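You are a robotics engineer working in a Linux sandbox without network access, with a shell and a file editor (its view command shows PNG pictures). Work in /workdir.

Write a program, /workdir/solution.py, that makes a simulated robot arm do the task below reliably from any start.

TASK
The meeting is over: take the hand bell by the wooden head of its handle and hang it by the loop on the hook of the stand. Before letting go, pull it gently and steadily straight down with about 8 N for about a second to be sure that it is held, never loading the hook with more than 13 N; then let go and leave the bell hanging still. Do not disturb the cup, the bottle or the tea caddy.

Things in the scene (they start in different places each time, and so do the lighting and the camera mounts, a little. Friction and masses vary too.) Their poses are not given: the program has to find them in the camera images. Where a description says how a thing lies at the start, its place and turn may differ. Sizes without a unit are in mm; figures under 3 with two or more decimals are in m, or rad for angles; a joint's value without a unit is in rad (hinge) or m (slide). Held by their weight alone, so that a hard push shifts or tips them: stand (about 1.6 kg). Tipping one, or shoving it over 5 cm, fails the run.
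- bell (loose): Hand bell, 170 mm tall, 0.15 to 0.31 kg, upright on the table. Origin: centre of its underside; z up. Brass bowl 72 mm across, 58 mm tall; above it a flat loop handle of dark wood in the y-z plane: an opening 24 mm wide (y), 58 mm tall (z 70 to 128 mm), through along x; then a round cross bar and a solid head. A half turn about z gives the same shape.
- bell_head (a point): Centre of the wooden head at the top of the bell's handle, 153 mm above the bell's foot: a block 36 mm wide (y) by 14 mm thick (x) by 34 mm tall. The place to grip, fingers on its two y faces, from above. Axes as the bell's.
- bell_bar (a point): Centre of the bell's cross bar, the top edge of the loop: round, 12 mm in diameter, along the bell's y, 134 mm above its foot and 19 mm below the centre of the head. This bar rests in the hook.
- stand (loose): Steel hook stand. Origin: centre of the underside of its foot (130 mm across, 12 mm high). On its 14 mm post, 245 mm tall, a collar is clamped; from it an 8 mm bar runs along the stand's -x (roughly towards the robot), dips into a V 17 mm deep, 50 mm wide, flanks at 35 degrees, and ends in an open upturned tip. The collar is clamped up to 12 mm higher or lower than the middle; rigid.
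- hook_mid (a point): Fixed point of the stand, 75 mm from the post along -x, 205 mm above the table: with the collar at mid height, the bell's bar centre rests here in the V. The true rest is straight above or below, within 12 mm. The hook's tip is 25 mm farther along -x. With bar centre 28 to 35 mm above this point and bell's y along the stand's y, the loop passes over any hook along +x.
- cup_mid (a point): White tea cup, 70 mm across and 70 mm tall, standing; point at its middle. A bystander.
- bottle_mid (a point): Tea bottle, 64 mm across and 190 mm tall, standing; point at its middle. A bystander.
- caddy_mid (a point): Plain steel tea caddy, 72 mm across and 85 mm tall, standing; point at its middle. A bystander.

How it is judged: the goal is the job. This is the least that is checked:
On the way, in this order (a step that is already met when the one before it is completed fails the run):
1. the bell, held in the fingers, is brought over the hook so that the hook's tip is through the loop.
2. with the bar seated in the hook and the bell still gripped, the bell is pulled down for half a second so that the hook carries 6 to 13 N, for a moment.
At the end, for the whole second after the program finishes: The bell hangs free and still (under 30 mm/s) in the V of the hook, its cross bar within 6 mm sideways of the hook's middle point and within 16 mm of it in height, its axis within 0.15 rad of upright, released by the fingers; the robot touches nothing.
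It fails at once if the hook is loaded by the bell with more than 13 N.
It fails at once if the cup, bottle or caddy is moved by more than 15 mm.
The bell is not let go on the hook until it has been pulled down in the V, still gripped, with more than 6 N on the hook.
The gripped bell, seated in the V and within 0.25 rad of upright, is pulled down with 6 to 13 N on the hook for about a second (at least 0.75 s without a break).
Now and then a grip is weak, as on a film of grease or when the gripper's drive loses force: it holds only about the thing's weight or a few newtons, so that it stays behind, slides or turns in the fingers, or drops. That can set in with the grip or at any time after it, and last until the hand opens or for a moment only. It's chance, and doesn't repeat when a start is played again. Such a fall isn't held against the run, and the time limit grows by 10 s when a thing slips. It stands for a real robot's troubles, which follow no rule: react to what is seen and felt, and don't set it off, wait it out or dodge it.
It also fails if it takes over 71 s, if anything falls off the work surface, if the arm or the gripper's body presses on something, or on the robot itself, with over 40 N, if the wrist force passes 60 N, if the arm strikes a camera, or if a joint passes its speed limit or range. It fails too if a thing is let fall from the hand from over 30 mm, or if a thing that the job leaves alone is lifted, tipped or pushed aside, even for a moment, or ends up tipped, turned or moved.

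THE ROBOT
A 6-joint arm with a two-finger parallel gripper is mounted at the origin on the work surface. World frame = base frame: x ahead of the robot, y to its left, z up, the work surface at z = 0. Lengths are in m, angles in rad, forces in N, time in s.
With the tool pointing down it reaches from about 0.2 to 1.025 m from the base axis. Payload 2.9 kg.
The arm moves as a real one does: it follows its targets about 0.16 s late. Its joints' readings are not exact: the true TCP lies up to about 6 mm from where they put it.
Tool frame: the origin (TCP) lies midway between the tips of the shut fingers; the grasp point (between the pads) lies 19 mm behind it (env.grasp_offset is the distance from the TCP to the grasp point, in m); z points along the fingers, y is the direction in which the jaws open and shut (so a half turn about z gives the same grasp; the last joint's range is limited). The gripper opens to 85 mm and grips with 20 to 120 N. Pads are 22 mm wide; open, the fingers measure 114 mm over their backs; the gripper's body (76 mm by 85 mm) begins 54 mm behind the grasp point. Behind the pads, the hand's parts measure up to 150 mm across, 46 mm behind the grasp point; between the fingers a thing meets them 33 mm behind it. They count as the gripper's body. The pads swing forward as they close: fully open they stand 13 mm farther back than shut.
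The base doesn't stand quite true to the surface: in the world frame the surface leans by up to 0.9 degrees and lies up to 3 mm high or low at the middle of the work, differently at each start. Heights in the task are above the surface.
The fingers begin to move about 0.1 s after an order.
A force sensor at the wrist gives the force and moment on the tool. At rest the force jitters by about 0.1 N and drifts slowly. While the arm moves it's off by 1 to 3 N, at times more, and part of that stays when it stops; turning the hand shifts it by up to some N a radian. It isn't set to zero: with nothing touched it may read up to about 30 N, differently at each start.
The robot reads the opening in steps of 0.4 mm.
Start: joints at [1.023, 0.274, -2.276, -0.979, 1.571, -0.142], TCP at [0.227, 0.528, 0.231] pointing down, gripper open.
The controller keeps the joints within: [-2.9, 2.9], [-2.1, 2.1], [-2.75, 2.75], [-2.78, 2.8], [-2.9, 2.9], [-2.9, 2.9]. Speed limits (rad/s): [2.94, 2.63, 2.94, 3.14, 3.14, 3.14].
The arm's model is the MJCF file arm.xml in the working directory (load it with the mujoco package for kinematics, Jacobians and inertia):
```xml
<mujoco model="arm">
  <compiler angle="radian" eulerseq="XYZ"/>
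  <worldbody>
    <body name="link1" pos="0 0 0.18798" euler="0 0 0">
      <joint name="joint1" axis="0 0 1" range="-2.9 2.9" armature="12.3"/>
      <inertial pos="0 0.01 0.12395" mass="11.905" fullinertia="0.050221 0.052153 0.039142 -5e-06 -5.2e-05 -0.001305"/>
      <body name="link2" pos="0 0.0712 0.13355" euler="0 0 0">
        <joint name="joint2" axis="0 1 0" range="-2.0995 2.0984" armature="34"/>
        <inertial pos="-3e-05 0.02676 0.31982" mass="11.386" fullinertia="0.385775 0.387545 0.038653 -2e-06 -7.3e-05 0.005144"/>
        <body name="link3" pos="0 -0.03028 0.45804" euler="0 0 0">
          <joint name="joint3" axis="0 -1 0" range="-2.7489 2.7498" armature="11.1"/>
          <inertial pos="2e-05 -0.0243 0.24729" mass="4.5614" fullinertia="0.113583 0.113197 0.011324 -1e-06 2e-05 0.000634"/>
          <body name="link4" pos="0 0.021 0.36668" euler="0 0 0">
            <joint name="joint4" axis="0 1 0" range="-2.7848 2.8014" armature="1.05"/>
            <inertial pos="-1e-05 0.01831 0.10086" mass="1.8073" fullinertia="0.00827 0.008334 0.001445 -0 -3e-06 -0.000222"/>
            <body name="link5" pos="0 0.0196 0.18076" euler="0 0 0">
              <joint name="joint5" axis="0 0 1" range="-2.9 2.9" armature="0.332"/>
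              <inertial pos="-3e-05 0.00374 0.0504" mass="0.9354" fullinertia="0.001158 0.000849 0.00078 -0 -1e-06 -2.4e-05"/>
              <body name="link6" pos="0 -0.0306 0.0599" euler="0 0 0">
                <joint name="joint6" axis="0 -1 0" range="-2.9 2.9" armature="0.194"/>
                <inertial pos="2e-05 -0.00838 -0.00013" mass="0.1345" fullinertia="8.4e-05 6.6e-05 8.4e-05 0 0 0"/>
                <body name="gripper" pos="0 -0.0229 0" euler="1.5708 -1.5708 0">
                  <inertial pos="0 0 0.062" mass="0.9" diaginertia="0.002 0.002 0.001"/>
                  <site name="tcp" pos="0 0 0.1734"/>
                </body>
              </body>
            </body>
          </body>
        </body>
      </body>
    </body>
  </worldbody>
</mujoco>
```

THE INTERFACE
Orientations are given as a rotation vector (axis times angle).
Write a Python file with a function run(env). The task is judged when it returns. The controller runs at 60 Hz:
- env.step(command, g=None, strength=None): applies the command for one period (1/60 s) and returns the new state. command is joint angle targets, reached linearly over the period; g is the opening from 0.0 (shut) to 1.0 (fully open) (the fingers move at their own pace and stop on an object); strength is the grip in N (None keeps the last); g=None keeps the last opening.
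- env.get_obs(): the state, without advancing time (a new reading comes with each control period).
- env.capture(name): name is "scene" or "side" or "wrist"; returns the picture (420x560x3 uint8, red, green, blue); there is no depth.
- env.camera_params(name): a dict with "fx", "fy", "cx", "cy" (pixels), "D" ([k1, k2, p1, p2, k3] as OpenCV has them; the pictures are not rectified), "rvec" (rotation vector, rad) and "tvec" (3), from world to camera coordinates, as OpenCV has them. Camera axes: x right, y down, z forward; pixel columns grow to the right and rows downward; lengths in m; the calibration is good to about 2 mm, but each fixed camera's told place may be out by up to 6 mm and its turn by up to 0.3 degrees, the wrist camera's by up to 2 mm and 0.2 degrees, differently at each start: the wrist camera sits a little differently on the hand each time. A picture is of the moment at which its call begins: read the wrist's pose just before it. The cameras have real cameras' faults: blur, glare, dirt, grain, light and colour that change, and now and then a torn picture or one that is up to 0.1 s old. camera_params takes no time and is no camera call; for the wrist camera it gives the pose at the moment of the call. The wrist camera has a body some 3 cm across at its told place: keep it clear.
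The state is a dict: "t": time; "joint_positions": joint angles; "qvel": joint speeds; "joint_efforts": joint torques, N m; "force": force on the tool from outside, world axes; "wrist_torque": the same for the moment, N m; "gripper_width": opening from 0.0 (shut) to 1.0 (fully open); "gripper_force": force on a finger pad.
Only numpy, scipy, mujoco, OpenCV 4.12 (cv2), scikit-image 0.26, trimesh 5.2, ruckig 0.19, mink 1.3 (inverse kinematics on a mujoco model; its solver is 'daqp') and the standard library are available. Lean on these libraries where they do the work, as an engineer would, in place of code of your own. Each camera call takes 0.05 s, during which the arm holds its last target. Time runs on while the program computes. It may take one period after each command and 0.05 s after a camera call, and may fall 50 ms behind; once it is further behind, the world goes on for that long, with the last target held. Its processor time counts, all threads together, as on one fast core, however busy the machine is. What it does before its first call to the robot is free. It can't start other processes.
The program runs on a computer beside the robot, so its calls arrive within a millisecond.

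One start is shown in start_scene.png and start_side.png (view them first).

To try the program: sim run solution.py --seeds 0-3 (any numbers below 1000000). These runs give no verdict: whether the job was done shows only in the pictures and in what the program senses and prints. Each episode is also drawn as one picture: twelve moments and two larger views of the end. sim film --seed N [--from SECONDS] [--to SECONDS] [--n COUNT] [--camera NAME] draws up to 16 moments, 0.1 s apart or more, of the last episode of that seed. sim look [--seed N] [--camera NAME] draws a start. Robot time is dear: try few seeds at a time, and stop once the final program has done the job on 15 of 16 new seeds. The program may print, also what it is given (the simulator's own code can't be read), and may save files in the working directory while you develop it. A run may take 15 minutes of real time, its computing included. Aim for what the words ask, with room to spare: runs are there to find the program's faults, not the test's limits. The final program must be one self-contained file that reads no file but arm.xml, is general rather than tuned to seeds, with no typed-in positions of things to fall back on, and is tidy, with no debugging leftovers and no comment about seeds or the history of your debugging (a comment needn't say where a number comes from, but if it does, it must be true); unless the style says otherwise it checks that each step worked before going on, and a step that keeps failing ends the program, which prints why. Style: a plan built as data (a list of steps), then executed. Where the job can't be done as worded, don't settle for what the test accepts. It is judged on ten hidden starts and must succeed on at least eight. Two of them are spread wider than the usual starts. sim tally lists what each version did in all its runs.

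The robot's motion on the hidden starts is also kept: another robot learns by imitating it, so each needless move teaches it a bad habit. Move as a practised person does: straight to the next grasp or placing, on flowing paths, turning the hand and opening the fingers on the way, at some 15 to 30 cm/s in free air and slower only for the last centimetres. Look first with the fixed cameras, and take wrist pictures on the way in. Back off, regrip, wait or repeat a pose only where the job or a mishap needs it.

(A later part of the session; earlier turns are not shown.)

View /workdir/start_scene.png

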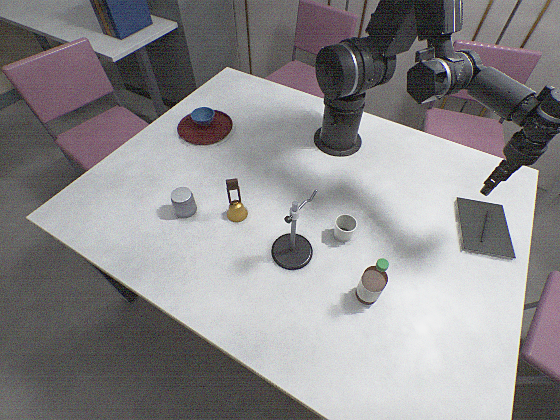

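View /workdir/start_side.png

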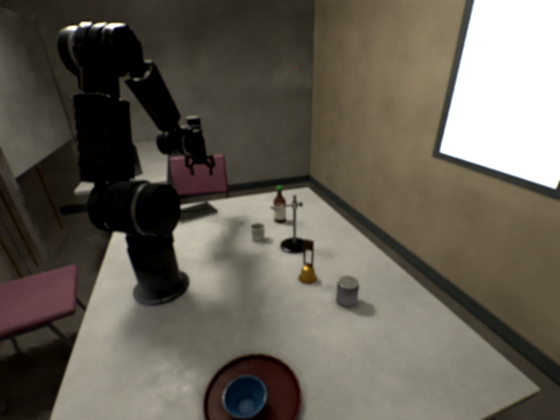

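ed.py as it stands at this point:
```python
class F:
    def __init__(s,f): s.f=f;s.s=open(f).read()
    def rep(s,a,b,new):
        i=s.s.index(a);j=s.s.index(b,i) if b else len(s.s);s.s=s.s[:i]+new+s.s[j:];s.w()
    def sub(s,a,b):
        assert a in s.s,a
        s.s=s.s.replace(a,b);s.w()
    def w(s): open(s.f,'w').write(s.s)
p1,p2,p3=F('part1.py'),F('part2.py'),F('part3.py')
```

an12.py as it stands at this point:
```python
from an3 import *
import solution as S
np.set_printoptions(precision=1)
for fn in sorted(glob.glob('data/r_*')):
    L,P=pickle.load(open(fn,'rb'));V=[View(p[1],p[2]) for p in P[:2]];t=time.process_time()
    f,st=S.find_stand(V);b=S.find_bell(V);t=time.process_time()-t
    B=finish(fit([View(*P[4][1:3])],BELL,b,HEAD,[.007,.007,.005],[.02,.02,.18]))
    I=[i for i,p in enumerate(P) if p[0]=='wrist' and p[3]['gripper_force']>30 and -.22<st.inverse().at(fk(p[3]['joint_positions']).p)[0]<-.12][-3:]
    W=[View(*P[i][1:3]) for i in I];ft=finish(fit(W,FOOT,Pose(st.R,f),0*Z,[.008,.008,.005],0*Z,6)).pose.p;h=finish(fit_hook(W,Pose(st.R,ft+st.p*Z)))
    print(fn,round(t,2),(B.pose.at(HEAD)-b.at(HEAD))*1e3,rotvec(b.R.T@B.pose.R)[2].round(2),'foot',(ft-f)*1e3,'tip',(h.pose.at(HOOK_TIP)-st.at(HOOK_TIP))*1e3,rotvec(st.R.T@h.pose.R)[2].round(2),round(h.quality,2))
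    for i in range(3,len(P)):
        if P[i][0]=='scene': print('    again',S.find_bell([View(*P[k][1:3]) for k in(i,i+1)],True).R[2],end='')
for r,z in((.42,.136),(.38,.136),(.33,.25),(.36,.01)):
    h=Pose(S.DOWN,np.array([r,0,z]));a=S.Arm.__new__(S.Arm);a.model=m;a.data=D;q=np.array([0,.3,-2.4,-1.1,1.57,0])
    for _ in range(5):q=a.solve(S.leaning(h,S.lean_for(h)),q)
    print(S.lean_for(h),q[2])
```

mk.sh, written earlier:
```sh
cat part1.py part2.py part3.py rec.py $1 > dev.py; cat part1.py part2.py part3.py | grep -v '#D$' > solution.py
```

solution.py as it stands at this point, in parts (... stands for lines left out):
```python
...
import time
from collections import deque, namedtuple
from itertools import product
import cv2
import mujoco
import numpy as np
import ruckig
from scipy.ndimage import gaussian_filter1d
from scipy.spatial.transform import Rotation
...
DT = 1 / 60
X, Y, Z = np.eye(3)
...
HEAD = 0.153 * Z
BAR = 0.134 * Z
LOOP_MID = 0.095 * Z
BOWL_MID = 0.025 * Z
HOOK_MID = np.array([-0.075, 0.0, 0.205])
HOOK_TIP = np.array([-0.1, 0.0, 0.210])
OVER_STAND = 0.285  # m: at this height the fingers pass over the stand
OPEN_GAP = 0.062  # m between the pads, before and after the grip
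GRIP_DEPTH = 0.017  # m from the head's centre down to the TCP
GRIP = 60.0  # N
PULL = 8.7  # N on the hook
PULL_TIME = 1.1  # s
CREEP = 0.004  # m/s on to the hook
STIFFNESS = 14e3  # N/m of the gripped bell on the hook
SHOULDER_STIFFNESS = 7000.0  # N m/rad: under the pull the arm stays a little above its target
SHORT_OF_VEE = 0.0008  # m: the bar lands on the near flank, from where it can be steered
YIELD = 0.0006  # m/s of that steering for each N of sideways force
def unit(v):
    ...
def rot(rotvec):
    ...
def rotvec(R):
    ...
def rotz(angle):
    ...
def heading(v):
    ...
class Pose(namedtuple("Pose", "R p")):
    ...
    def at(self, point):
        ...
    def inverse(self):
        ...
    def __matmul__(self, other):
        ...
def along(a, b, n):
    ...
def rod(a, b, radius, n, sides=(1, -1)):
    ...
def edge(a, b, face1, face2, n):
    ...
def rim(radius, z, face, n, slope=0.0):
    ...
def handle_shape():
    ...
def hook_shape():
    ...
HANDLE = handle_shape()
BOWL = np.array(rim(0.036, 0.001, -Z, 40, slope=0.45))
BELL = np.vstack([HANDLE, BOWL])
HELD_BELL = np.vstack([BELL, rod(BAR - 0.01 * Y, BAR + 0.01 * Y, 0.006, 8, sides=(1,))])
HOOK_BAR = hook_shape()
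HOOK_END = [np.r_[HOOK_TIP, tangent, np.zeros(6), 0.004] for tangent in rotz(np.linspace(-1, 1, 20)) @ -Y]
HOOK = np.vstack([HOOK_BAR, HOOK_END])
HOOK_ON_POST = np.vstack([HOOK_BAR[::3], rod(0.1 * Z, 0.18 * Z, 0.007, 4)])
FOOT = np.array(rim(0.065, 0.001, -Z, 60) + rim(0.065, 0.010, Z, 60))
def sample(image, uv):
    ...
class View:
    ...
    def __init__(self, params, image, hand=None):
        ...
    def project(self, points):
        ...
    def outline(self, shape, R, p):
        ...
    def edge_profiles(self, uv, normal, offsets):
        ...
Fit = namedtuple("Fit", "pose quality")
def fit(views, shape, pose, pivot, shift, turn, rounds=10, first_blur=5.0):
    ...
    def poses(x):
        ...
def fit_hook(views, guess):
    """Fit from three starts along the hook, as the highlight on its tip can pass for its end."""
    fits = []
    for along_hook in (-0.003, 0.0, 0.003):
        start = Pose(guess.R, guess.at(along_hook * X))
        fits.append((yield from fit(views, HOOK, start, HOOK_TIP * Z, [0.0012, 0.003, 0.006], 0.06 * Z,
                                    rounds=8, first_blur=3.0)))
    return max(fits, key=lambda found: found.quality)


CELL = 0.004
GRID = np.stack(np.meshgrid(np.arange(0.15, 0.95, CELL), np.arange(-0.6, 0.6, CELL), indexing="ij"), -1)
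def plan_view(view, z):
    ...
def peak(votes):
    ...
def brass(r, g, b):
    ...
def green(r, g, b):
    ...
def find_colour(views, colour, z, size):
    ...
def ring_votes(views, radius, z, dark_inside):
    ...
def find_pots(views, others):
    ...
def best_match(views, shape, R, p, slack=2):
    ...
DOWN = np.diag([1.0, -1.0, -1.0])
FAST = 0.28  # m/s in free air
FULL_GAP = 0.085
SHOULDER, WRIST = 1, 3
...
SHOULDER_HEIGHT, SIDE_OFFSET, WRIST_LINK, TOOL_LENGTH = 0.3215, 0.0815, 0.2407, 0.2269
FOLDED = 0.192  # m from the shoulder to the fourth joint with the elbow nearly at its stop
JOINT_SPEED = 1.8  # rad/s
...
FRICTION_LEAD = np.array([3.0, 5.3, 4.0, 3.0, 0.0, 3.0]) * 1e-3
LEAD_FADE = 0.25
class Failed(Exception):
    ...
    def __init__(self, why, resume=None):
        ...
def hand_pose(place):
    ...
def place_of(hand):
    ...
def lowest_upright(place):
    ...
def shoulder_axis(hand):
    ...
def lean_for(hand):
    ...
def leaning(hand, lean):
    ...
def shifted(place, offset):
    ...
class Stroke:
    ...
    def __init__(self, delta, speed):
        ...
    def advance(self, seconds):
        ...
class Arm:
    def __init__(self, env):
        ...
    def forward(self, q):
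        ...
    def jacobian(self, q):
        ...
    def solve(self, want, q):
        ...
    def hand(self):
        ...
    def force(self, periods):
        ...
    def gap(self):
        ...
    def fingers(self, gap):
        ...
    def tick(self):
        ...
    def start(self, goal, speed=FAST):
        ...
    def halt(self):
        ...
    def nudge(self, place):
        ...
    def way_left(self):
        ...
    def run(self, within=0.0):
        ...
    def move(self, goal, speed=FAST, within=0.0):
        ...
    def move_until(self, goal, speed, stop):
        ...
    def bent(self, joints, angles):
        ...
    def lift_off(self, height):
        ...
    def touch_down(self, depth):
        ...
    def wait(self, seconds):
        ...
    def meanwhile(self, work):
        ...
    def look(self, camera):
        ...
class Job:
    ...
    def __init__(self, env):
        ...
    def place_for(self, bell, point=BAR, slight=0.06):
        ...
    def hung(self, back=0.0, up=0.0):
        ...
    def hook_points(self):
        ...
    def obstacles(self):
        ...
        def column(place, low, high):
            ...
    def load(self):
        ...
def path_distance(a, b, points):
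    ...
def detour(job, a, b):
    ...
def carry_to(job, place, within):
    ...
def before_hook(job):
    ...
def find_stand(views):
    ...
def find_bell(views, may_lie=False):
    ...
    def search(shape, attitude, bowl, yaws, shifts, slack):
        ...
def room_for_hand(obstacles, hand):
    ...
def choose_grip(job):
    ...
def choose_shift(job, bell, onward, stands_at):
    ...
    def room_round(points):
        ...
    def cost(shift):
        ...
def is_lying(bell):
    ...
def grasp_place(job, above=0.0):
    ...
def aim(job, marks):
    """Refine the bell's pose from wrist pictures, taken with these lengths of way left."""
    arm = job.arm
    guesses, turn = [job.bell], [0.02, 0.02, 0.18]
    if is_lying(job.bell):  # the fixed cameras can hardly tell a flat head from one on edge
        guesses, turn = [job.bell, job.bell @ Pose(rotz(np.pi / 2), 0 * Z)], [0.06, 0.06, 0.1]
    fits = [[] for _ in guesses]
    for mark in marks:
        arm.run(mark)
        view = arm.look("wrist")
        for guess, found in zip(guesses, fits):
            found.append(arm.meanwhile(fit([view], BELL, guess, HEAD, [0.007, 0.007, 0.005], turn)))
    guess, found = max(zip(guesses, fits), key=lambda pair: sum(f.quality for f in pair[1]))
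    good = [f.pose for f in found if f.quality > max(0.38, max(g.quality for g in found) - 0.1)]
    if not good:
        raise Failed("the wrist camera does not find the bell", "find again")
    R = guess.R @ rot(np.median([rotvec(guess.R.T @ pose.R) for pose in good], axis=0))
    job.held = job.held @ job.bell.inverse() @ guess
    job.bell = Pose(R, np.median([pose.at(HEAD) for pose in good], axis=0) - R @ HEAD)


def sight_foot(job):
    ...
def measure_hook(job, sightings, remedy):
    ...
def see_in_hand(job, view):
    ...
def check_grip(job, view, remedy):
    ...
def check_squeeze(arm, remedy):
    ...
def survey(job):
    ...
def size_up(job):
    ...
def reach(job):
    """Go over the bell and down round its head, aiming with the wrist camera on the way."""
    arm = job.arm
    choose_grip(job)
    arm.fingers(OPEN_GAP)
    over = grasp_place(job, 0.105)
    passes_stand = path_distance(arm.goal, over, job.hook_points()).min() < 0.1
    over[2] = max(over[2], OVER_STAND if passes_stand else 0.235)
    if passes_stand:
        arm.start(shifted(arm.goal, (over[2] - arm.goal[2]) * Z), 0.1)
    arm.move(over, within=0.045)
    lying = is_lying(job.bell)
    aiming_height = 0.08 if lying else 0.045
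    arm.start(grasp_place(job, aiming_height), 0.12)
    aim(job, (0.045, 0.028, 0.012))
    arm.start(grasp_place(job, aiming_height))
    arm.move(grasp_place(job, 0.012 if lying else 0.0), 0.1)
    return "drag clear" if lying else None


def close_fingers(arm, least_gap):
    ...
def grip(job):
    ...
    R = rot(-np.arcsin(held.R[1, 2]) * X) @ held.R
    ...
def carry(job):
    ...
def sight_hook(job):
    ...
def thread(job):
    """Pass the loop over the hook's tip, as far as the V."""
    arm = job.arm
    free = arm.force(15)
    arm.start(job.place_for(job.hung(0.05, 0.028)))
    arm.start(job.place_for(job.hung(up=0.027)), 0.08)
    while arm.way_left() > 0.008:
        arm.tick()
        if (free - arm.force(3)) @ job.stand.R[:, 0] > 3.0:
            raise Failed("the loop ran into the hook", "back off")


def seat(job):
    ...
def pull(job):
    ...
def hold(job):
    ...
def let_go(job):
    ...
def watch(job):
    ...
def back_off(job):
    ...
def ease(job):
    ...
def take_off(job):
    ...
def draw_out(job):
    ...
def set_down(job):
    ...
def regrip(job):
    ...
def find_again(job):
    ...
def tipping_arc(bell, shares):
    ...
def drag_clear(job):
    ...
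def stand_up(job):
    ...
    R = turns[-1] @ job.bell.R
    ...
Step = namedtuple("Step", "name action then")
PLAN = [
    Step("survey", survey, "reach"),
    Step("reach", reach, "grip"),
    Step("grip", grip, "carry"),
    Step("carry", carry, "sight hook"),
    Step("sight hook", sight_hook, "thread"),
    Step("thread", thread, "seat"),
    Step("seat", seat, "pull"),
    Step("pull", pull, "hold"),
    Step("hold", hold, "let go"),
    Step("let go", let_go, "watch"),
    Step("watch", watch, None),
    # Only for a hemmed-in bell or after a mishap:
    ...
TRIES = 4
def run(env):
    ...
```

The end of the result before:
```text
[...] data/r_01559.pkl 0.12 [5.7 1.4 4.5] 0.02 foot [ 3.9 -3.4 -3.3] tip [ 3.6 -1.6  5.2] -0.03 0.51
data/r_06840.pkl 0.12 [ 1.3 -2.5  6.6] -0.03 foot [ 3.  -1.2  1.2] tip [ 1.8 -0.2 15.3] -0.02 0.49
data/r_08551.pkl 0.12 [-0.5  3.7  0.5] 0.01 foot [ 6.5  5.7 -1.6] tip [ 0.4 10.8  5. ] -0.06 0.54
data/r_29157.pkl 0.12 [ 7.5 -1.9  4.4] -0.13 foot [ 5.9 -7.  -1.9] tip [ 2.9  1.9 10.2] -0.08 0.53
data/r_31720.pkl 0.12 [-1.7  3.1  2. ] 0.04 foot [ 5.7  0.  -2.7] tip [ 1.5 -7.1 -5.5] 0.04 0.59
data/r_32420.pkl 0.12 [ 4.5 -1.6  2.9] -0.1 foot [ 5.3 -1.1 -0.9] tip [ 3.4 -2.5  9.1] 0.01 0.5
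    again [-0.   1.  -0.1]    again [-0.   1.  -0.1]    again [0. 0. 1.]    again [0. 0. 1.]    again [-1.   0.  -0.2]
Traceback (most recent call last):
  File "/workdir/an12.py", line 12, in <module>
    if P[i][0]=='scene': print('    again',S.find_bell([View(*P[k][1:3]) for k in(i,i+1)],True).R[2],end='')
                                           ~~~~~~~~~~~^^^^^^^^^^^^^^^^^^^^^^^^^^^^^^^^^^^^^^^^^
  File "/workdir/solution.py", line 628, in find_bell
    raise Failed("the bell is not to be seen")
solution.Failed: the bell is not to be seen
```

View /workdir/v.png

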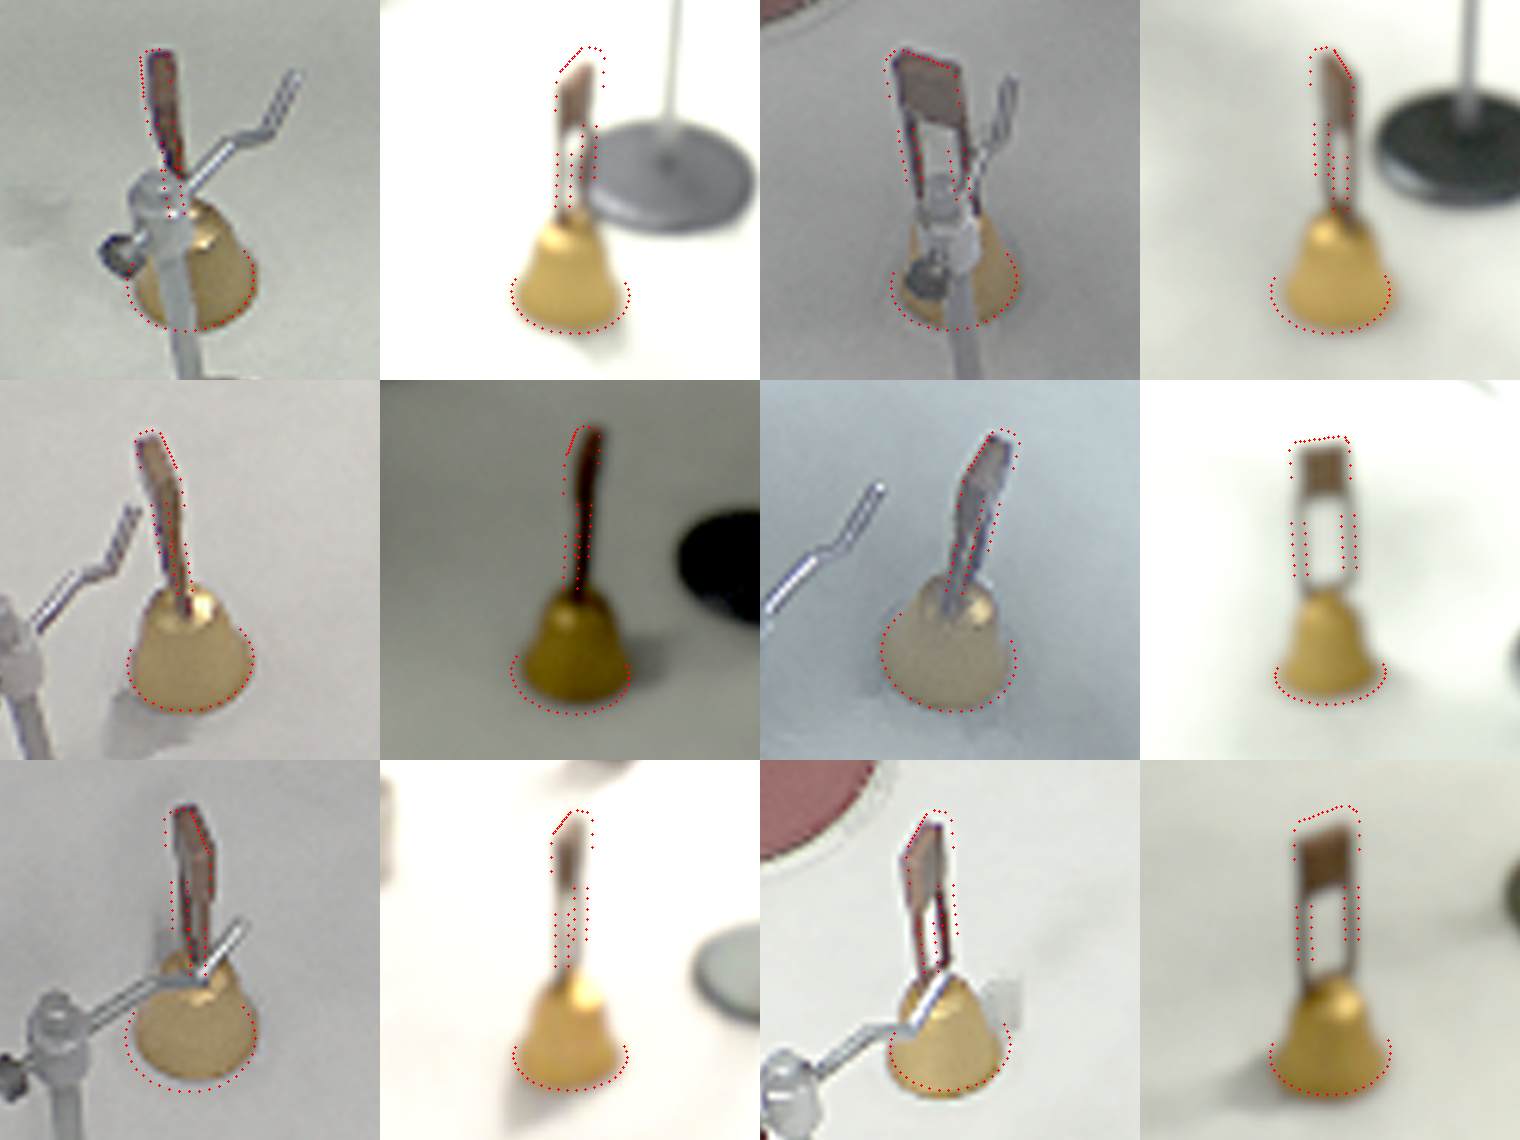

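```bash
cd /workdir; python - <<'E'
from ed import *
p1.sub("[0.0012, 0.003, 0.006]","[0.0012, 0.003, 0.008]")
p3.sub('''    arm.start(job.place_for(job.hung(0.05, 0.028)))
''','''    arm.move(job.place_for(job.hung(0.05, 0.028)), within=0.006)
''')
p3.rep("    over = grasp_place(job, 0.105)","    if passes_stand:",'''    grasp = grasp_place(job)
    passes_stand = path_distance(arm.goal, grasp, job.hook_points()).min() < 0.1
    rise = max((OVER_STAND if passes_stand else 0.24) - grasp[2], 0.08)
    over = grasp_place(job, rise / np.cos(grasp[4]))
''')
p3.sub('''    if not good:
        raise''','''    if max(f.quality for f in found) < 0.46 and not is_lying(guess):
        turned = max((arm.meanwhile(fit([view], BELL, guess @ Pose(rotz(angle), 0 * Z), HEAD, shift, turn))
                      for angle in np.radians([36, 72, 108, 144])), key=lambda f: f.quality)
        if turned.quality > 0.5:
            job.bell = turned.pose
            raise Failed("the bell is turned otherwise than it seemed", "reach")
    if not good:
        raise''')
p3.sub("guesses, turn = [job.bell], [0.02, 0.02, 0.18]","guesses, shift, turn = [job.bell], [0.007, 0.007, 0.005], [0.02, 0.02, 0.18]")
p3.sub("HEAD, [0.007, 0.007, 0.005], turn)","HEAD, shift, turn)")
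E
sed -i '/range(3,len/,+1d' an12.py; sh mk.sh; python an12.py | tail -16; sim run dev.py --seeds 106,43,113,15,32 | grep -v -E 'drawn'
```

```text
data/r_32420.pkl 0.09 [ 4.5 -1.6  2.9] -0.1 foot [ 5.3 -1.1 -0.9] tip [ 3.3 -2.5  9.7] 0.01 0.5
data/r_46324.pkl 0.1 [10.   0.4  1.8] -0.05 foot [10.9  0.9 -1.6] tip [9.6 1.8 9.5] -0.0 0.53
data/r_46916.pkl 0.09 [-0.9  1.8  3.3] -0.04 foot [ 2.6  0.6 -2.3] tip [-2.1 -6.  -4.3] 0.04 0.48
data/r_53186.pkl 0.1 [4.6 3.  2.3] 0.09 foot [10.8  5.3 -1.4] tip [ 6.3 -2.7 -1.9] 0.1 0.61
data/r_60180.pkl 0.09 [ 2.2 -0.6  2.7] -0.0 foot [ 3.1 -6.1 -0.5] tip [ 0.1 -9.6  8.8] 0.03 0.49
data/r_68339.pkl 0.09 [9.4 3.4 7. ] -0.18 foot [12.2  4.7  1.9] tip [ 7.  -1.2  4.9] 0.04 0.51
data/r_77265.pkl 0.1 [-6.6 -2.7 -0.6] -0.04 foot [ 0.5  4.1 -3.5] tip [ 2.6 -3.4  6.7] 0.07 0.53
data/r_86313.pkl 0.09 [-1.3 -7.1  1.8] -0.04 foot [ 1.7 -3.5 -0.6] tip [-2.5 -7.3  2.4] 0.02 0.51
data/r_89931.pkl 0.09 [ 6.2  0.1 -0. ] 0.07 foot [12.8  2.4  1.2] tip [8.2 3.2 5.9] -0.01 0.55
data/r_90626.pkl 0.1 [ 1.2 -3.4  0.6] 0.06 foot [11.1  1.3  1.6] tip [ 6.9 -1.4  4.3] 0.01 0.53
data/r_92784.pkl 0.1 [-3.9  3.4  1.3] 0.15 foot [-3.5  5.  -2.3] tip [-5.1  3.1  1.7] 0.02 0.51
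data/r_98543.pkl 0.1 [-0.1  5.2 -1.9] 0.08 foot [ 4.7 -0.4 -4.5] tip [ 1.4  3.2 -1.5] -0.02 0.52
0.05500122892513329 -2.726518419174976
0.17772573376544973 -2.7265200308125705
0.05578758079467605 -2.7265900445550493
0.3102694474708509 -2.7265059952765287
seed 106: stopped at 0.29 s: the program stopped with an error, or used up its computing time (0.29 s, 0.19 s of it while the program computed)
  peaks (forces smoothed over 0.04 s; joint_speed as a share of its limit): {'wrist_N': 0.03, 'joint_speed': 0.0}
  printed:
    Traceback (most recent call last):
      File "/workdir/dev.py", line 1195, in run
        try:_run(e)
            ~~~~^^^
      File "/workdir/dev.py", line 1170, in run
        name = steps[name].action(job) or steps[name].then
               ~~~~~^^^^^^
    KeyError: 'size up'
    survey [ 0.58 -0.12  0.  ] 0.66 0.41 [ 541.03 -185.25  193.  ]
    find [ 474. -192.    0.] 0.84 0.67 [0. 0. 1.] [0. 0. 1.]
    choose 6.77 0.15 [ 0.47 -0.21  0.14 -0.87 -0.14  0.  ]
    tag 32374
seed 43: stopped at 0.31 s: the program stopped with an error, or used up its computing time (0.31 s, 0.21 s of it while the program computed)
  peaks (forces smoothed over 0.04 s; joint_speed as a share of its limit): {'wrist_N': 0.02, 'joint_speed': 0.0}
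  printed:
    Traceback (most recent call last):
      File "/workdir/dev.py", line 1195, in run
        try:_run(e)
            ~~~~^^^
      File "/workdir/dev.py", line 1170, in run
        name = steps[name].action(job) or steps[name].then
               ~~~~~^^^^^^
    KeyError: 'size up'
    survey [ 0.53 -0.1   0.  ] 0.65 0.39 [ 467.3  -134.29  211.  ]
    find [ 418. -176.    0.] 0.73 0.64 [0. 0. 1.] [0. 0. 1.]
    choose 1.44 0.15 [ 0.42 -0.2   0.14  0.09  0.    0.  ]
    tag 91017
seed 113: stopped at 0.29 s: the program stopped with an error, or used up its computing time (0.29 s, 0.19 s of it while the program computed)
  peaks (forces smoothed over 0.04 s; joint_speed as a share of its limit): {'wrist_N': 0.01, 'joint_speed': 0.0}
  printed:
    Traceback (most recent call last):
      File "/workdir/dev.py", line 1195, in run
        try:_run(e)
            ~~~~^^^
      File "/workdir/dev.py", line 1170, in run
        name = steps[name].action(job) or steps[name].then
               ~~~~~^^^^^^
    KeyError: 'size up'
    survey [ 0.65 -0.15  0.  ] 0.79 0.65 [ 579.52 -156.79  199.  ]
    find [ 498. -196.    0.] 0.95 0.77 [0. 0. 1.] [0. 0. 1.]
    choose 11.33 0.15 [ 0.5  -0.21  0.14 -0.61 -0.35  0.  ]
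    tag 75743
seed 15: stopped at 0.39 s: the program stopped with an error, or used up its computing time (0.39 s, 0.29 s of it while the program computed)
  peaks (forces smoothed over 0.04 s; joint_speed as a share of its limit): {'wrist_N': 0.03, 'joint_speed': 0.0}
  printed:
    Traceback (most recent call last):
      File "/workdir/dev.py", line 1195, in run
        try:_run(e)
            ~~~~^^^
      File "/workdir/dev.py", line 1170, in run
        name = steps[name].action(job) or steps[name].then
               ~~~~~^^^^^^
    KeyError: 'size up'
    survey [0.59 0.11 0.  ] 0.75 0.39 [520.89 137.13 217.  ]
    find [454. 164.   0.] 0.93 0.73 [0. 0. 1.] [0. 0. 1.]
    choose 12.15 0.15 [0.45 0.15 0.14 1.75 0.6  0.  ]
    tag 46916
seed 32: ran (14.75 s, 0.22 s of it while the program computed)
  peaks (forces smoothed over 0.04 s; joint_speed as a share of its limit): {'wrist_N': 19.38, 'joint_speed': 0.38}
  printed:
    survey [ 0.56 -0.02  0.  ] 0.69 0.55 [487.69  -9.86 211.  ]
    find [398. 140.   0.] 0.95 0.73 [0. 0. 1.] [0. 0. 1.]
    choose 100.61 0.15 [0.39 0.14 0.14 1.13 0.14 0.  ]
    choose 100.61 0.15 [0.39 0.14 0.14 1.13 0.14 0.  ]
    2.27 bell [7.46 1.38 3.46] [-0.01 -0.    0.05] 0.67
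    2.45 bell [7.13 1.11 2.94] [-0.01 -0.    0.09] 0.69
    2.63 bell [7.03 1.11 3.11] [-0.01 -0.    0.09] 0.68
    3.77 grip 35.36 23.8 [-3.17  0.68 15.85]
    6.62 held [2.94 0.33 3.27] [2.83 0.   3.94] 0.69 34.98 60.79
    6.72 hook [0.49 0.46 1.11] [12.86  2.49  0.33] [8.21 3.79 2.59] 0.61
    10.15 contact 2.08 [-0.65 -0.01  0.52]
    11.88 [-0.28  0.15  7.41]
    pulled for 1.1 s with 7.4 to 7.8 N on the hook
    13.4 still [0.05 0.25] [0.7  0.08 1.52] [ 0. -0.  0.] 0.7
    the bell hangs still on the hook
    tag 89931
5 run
```

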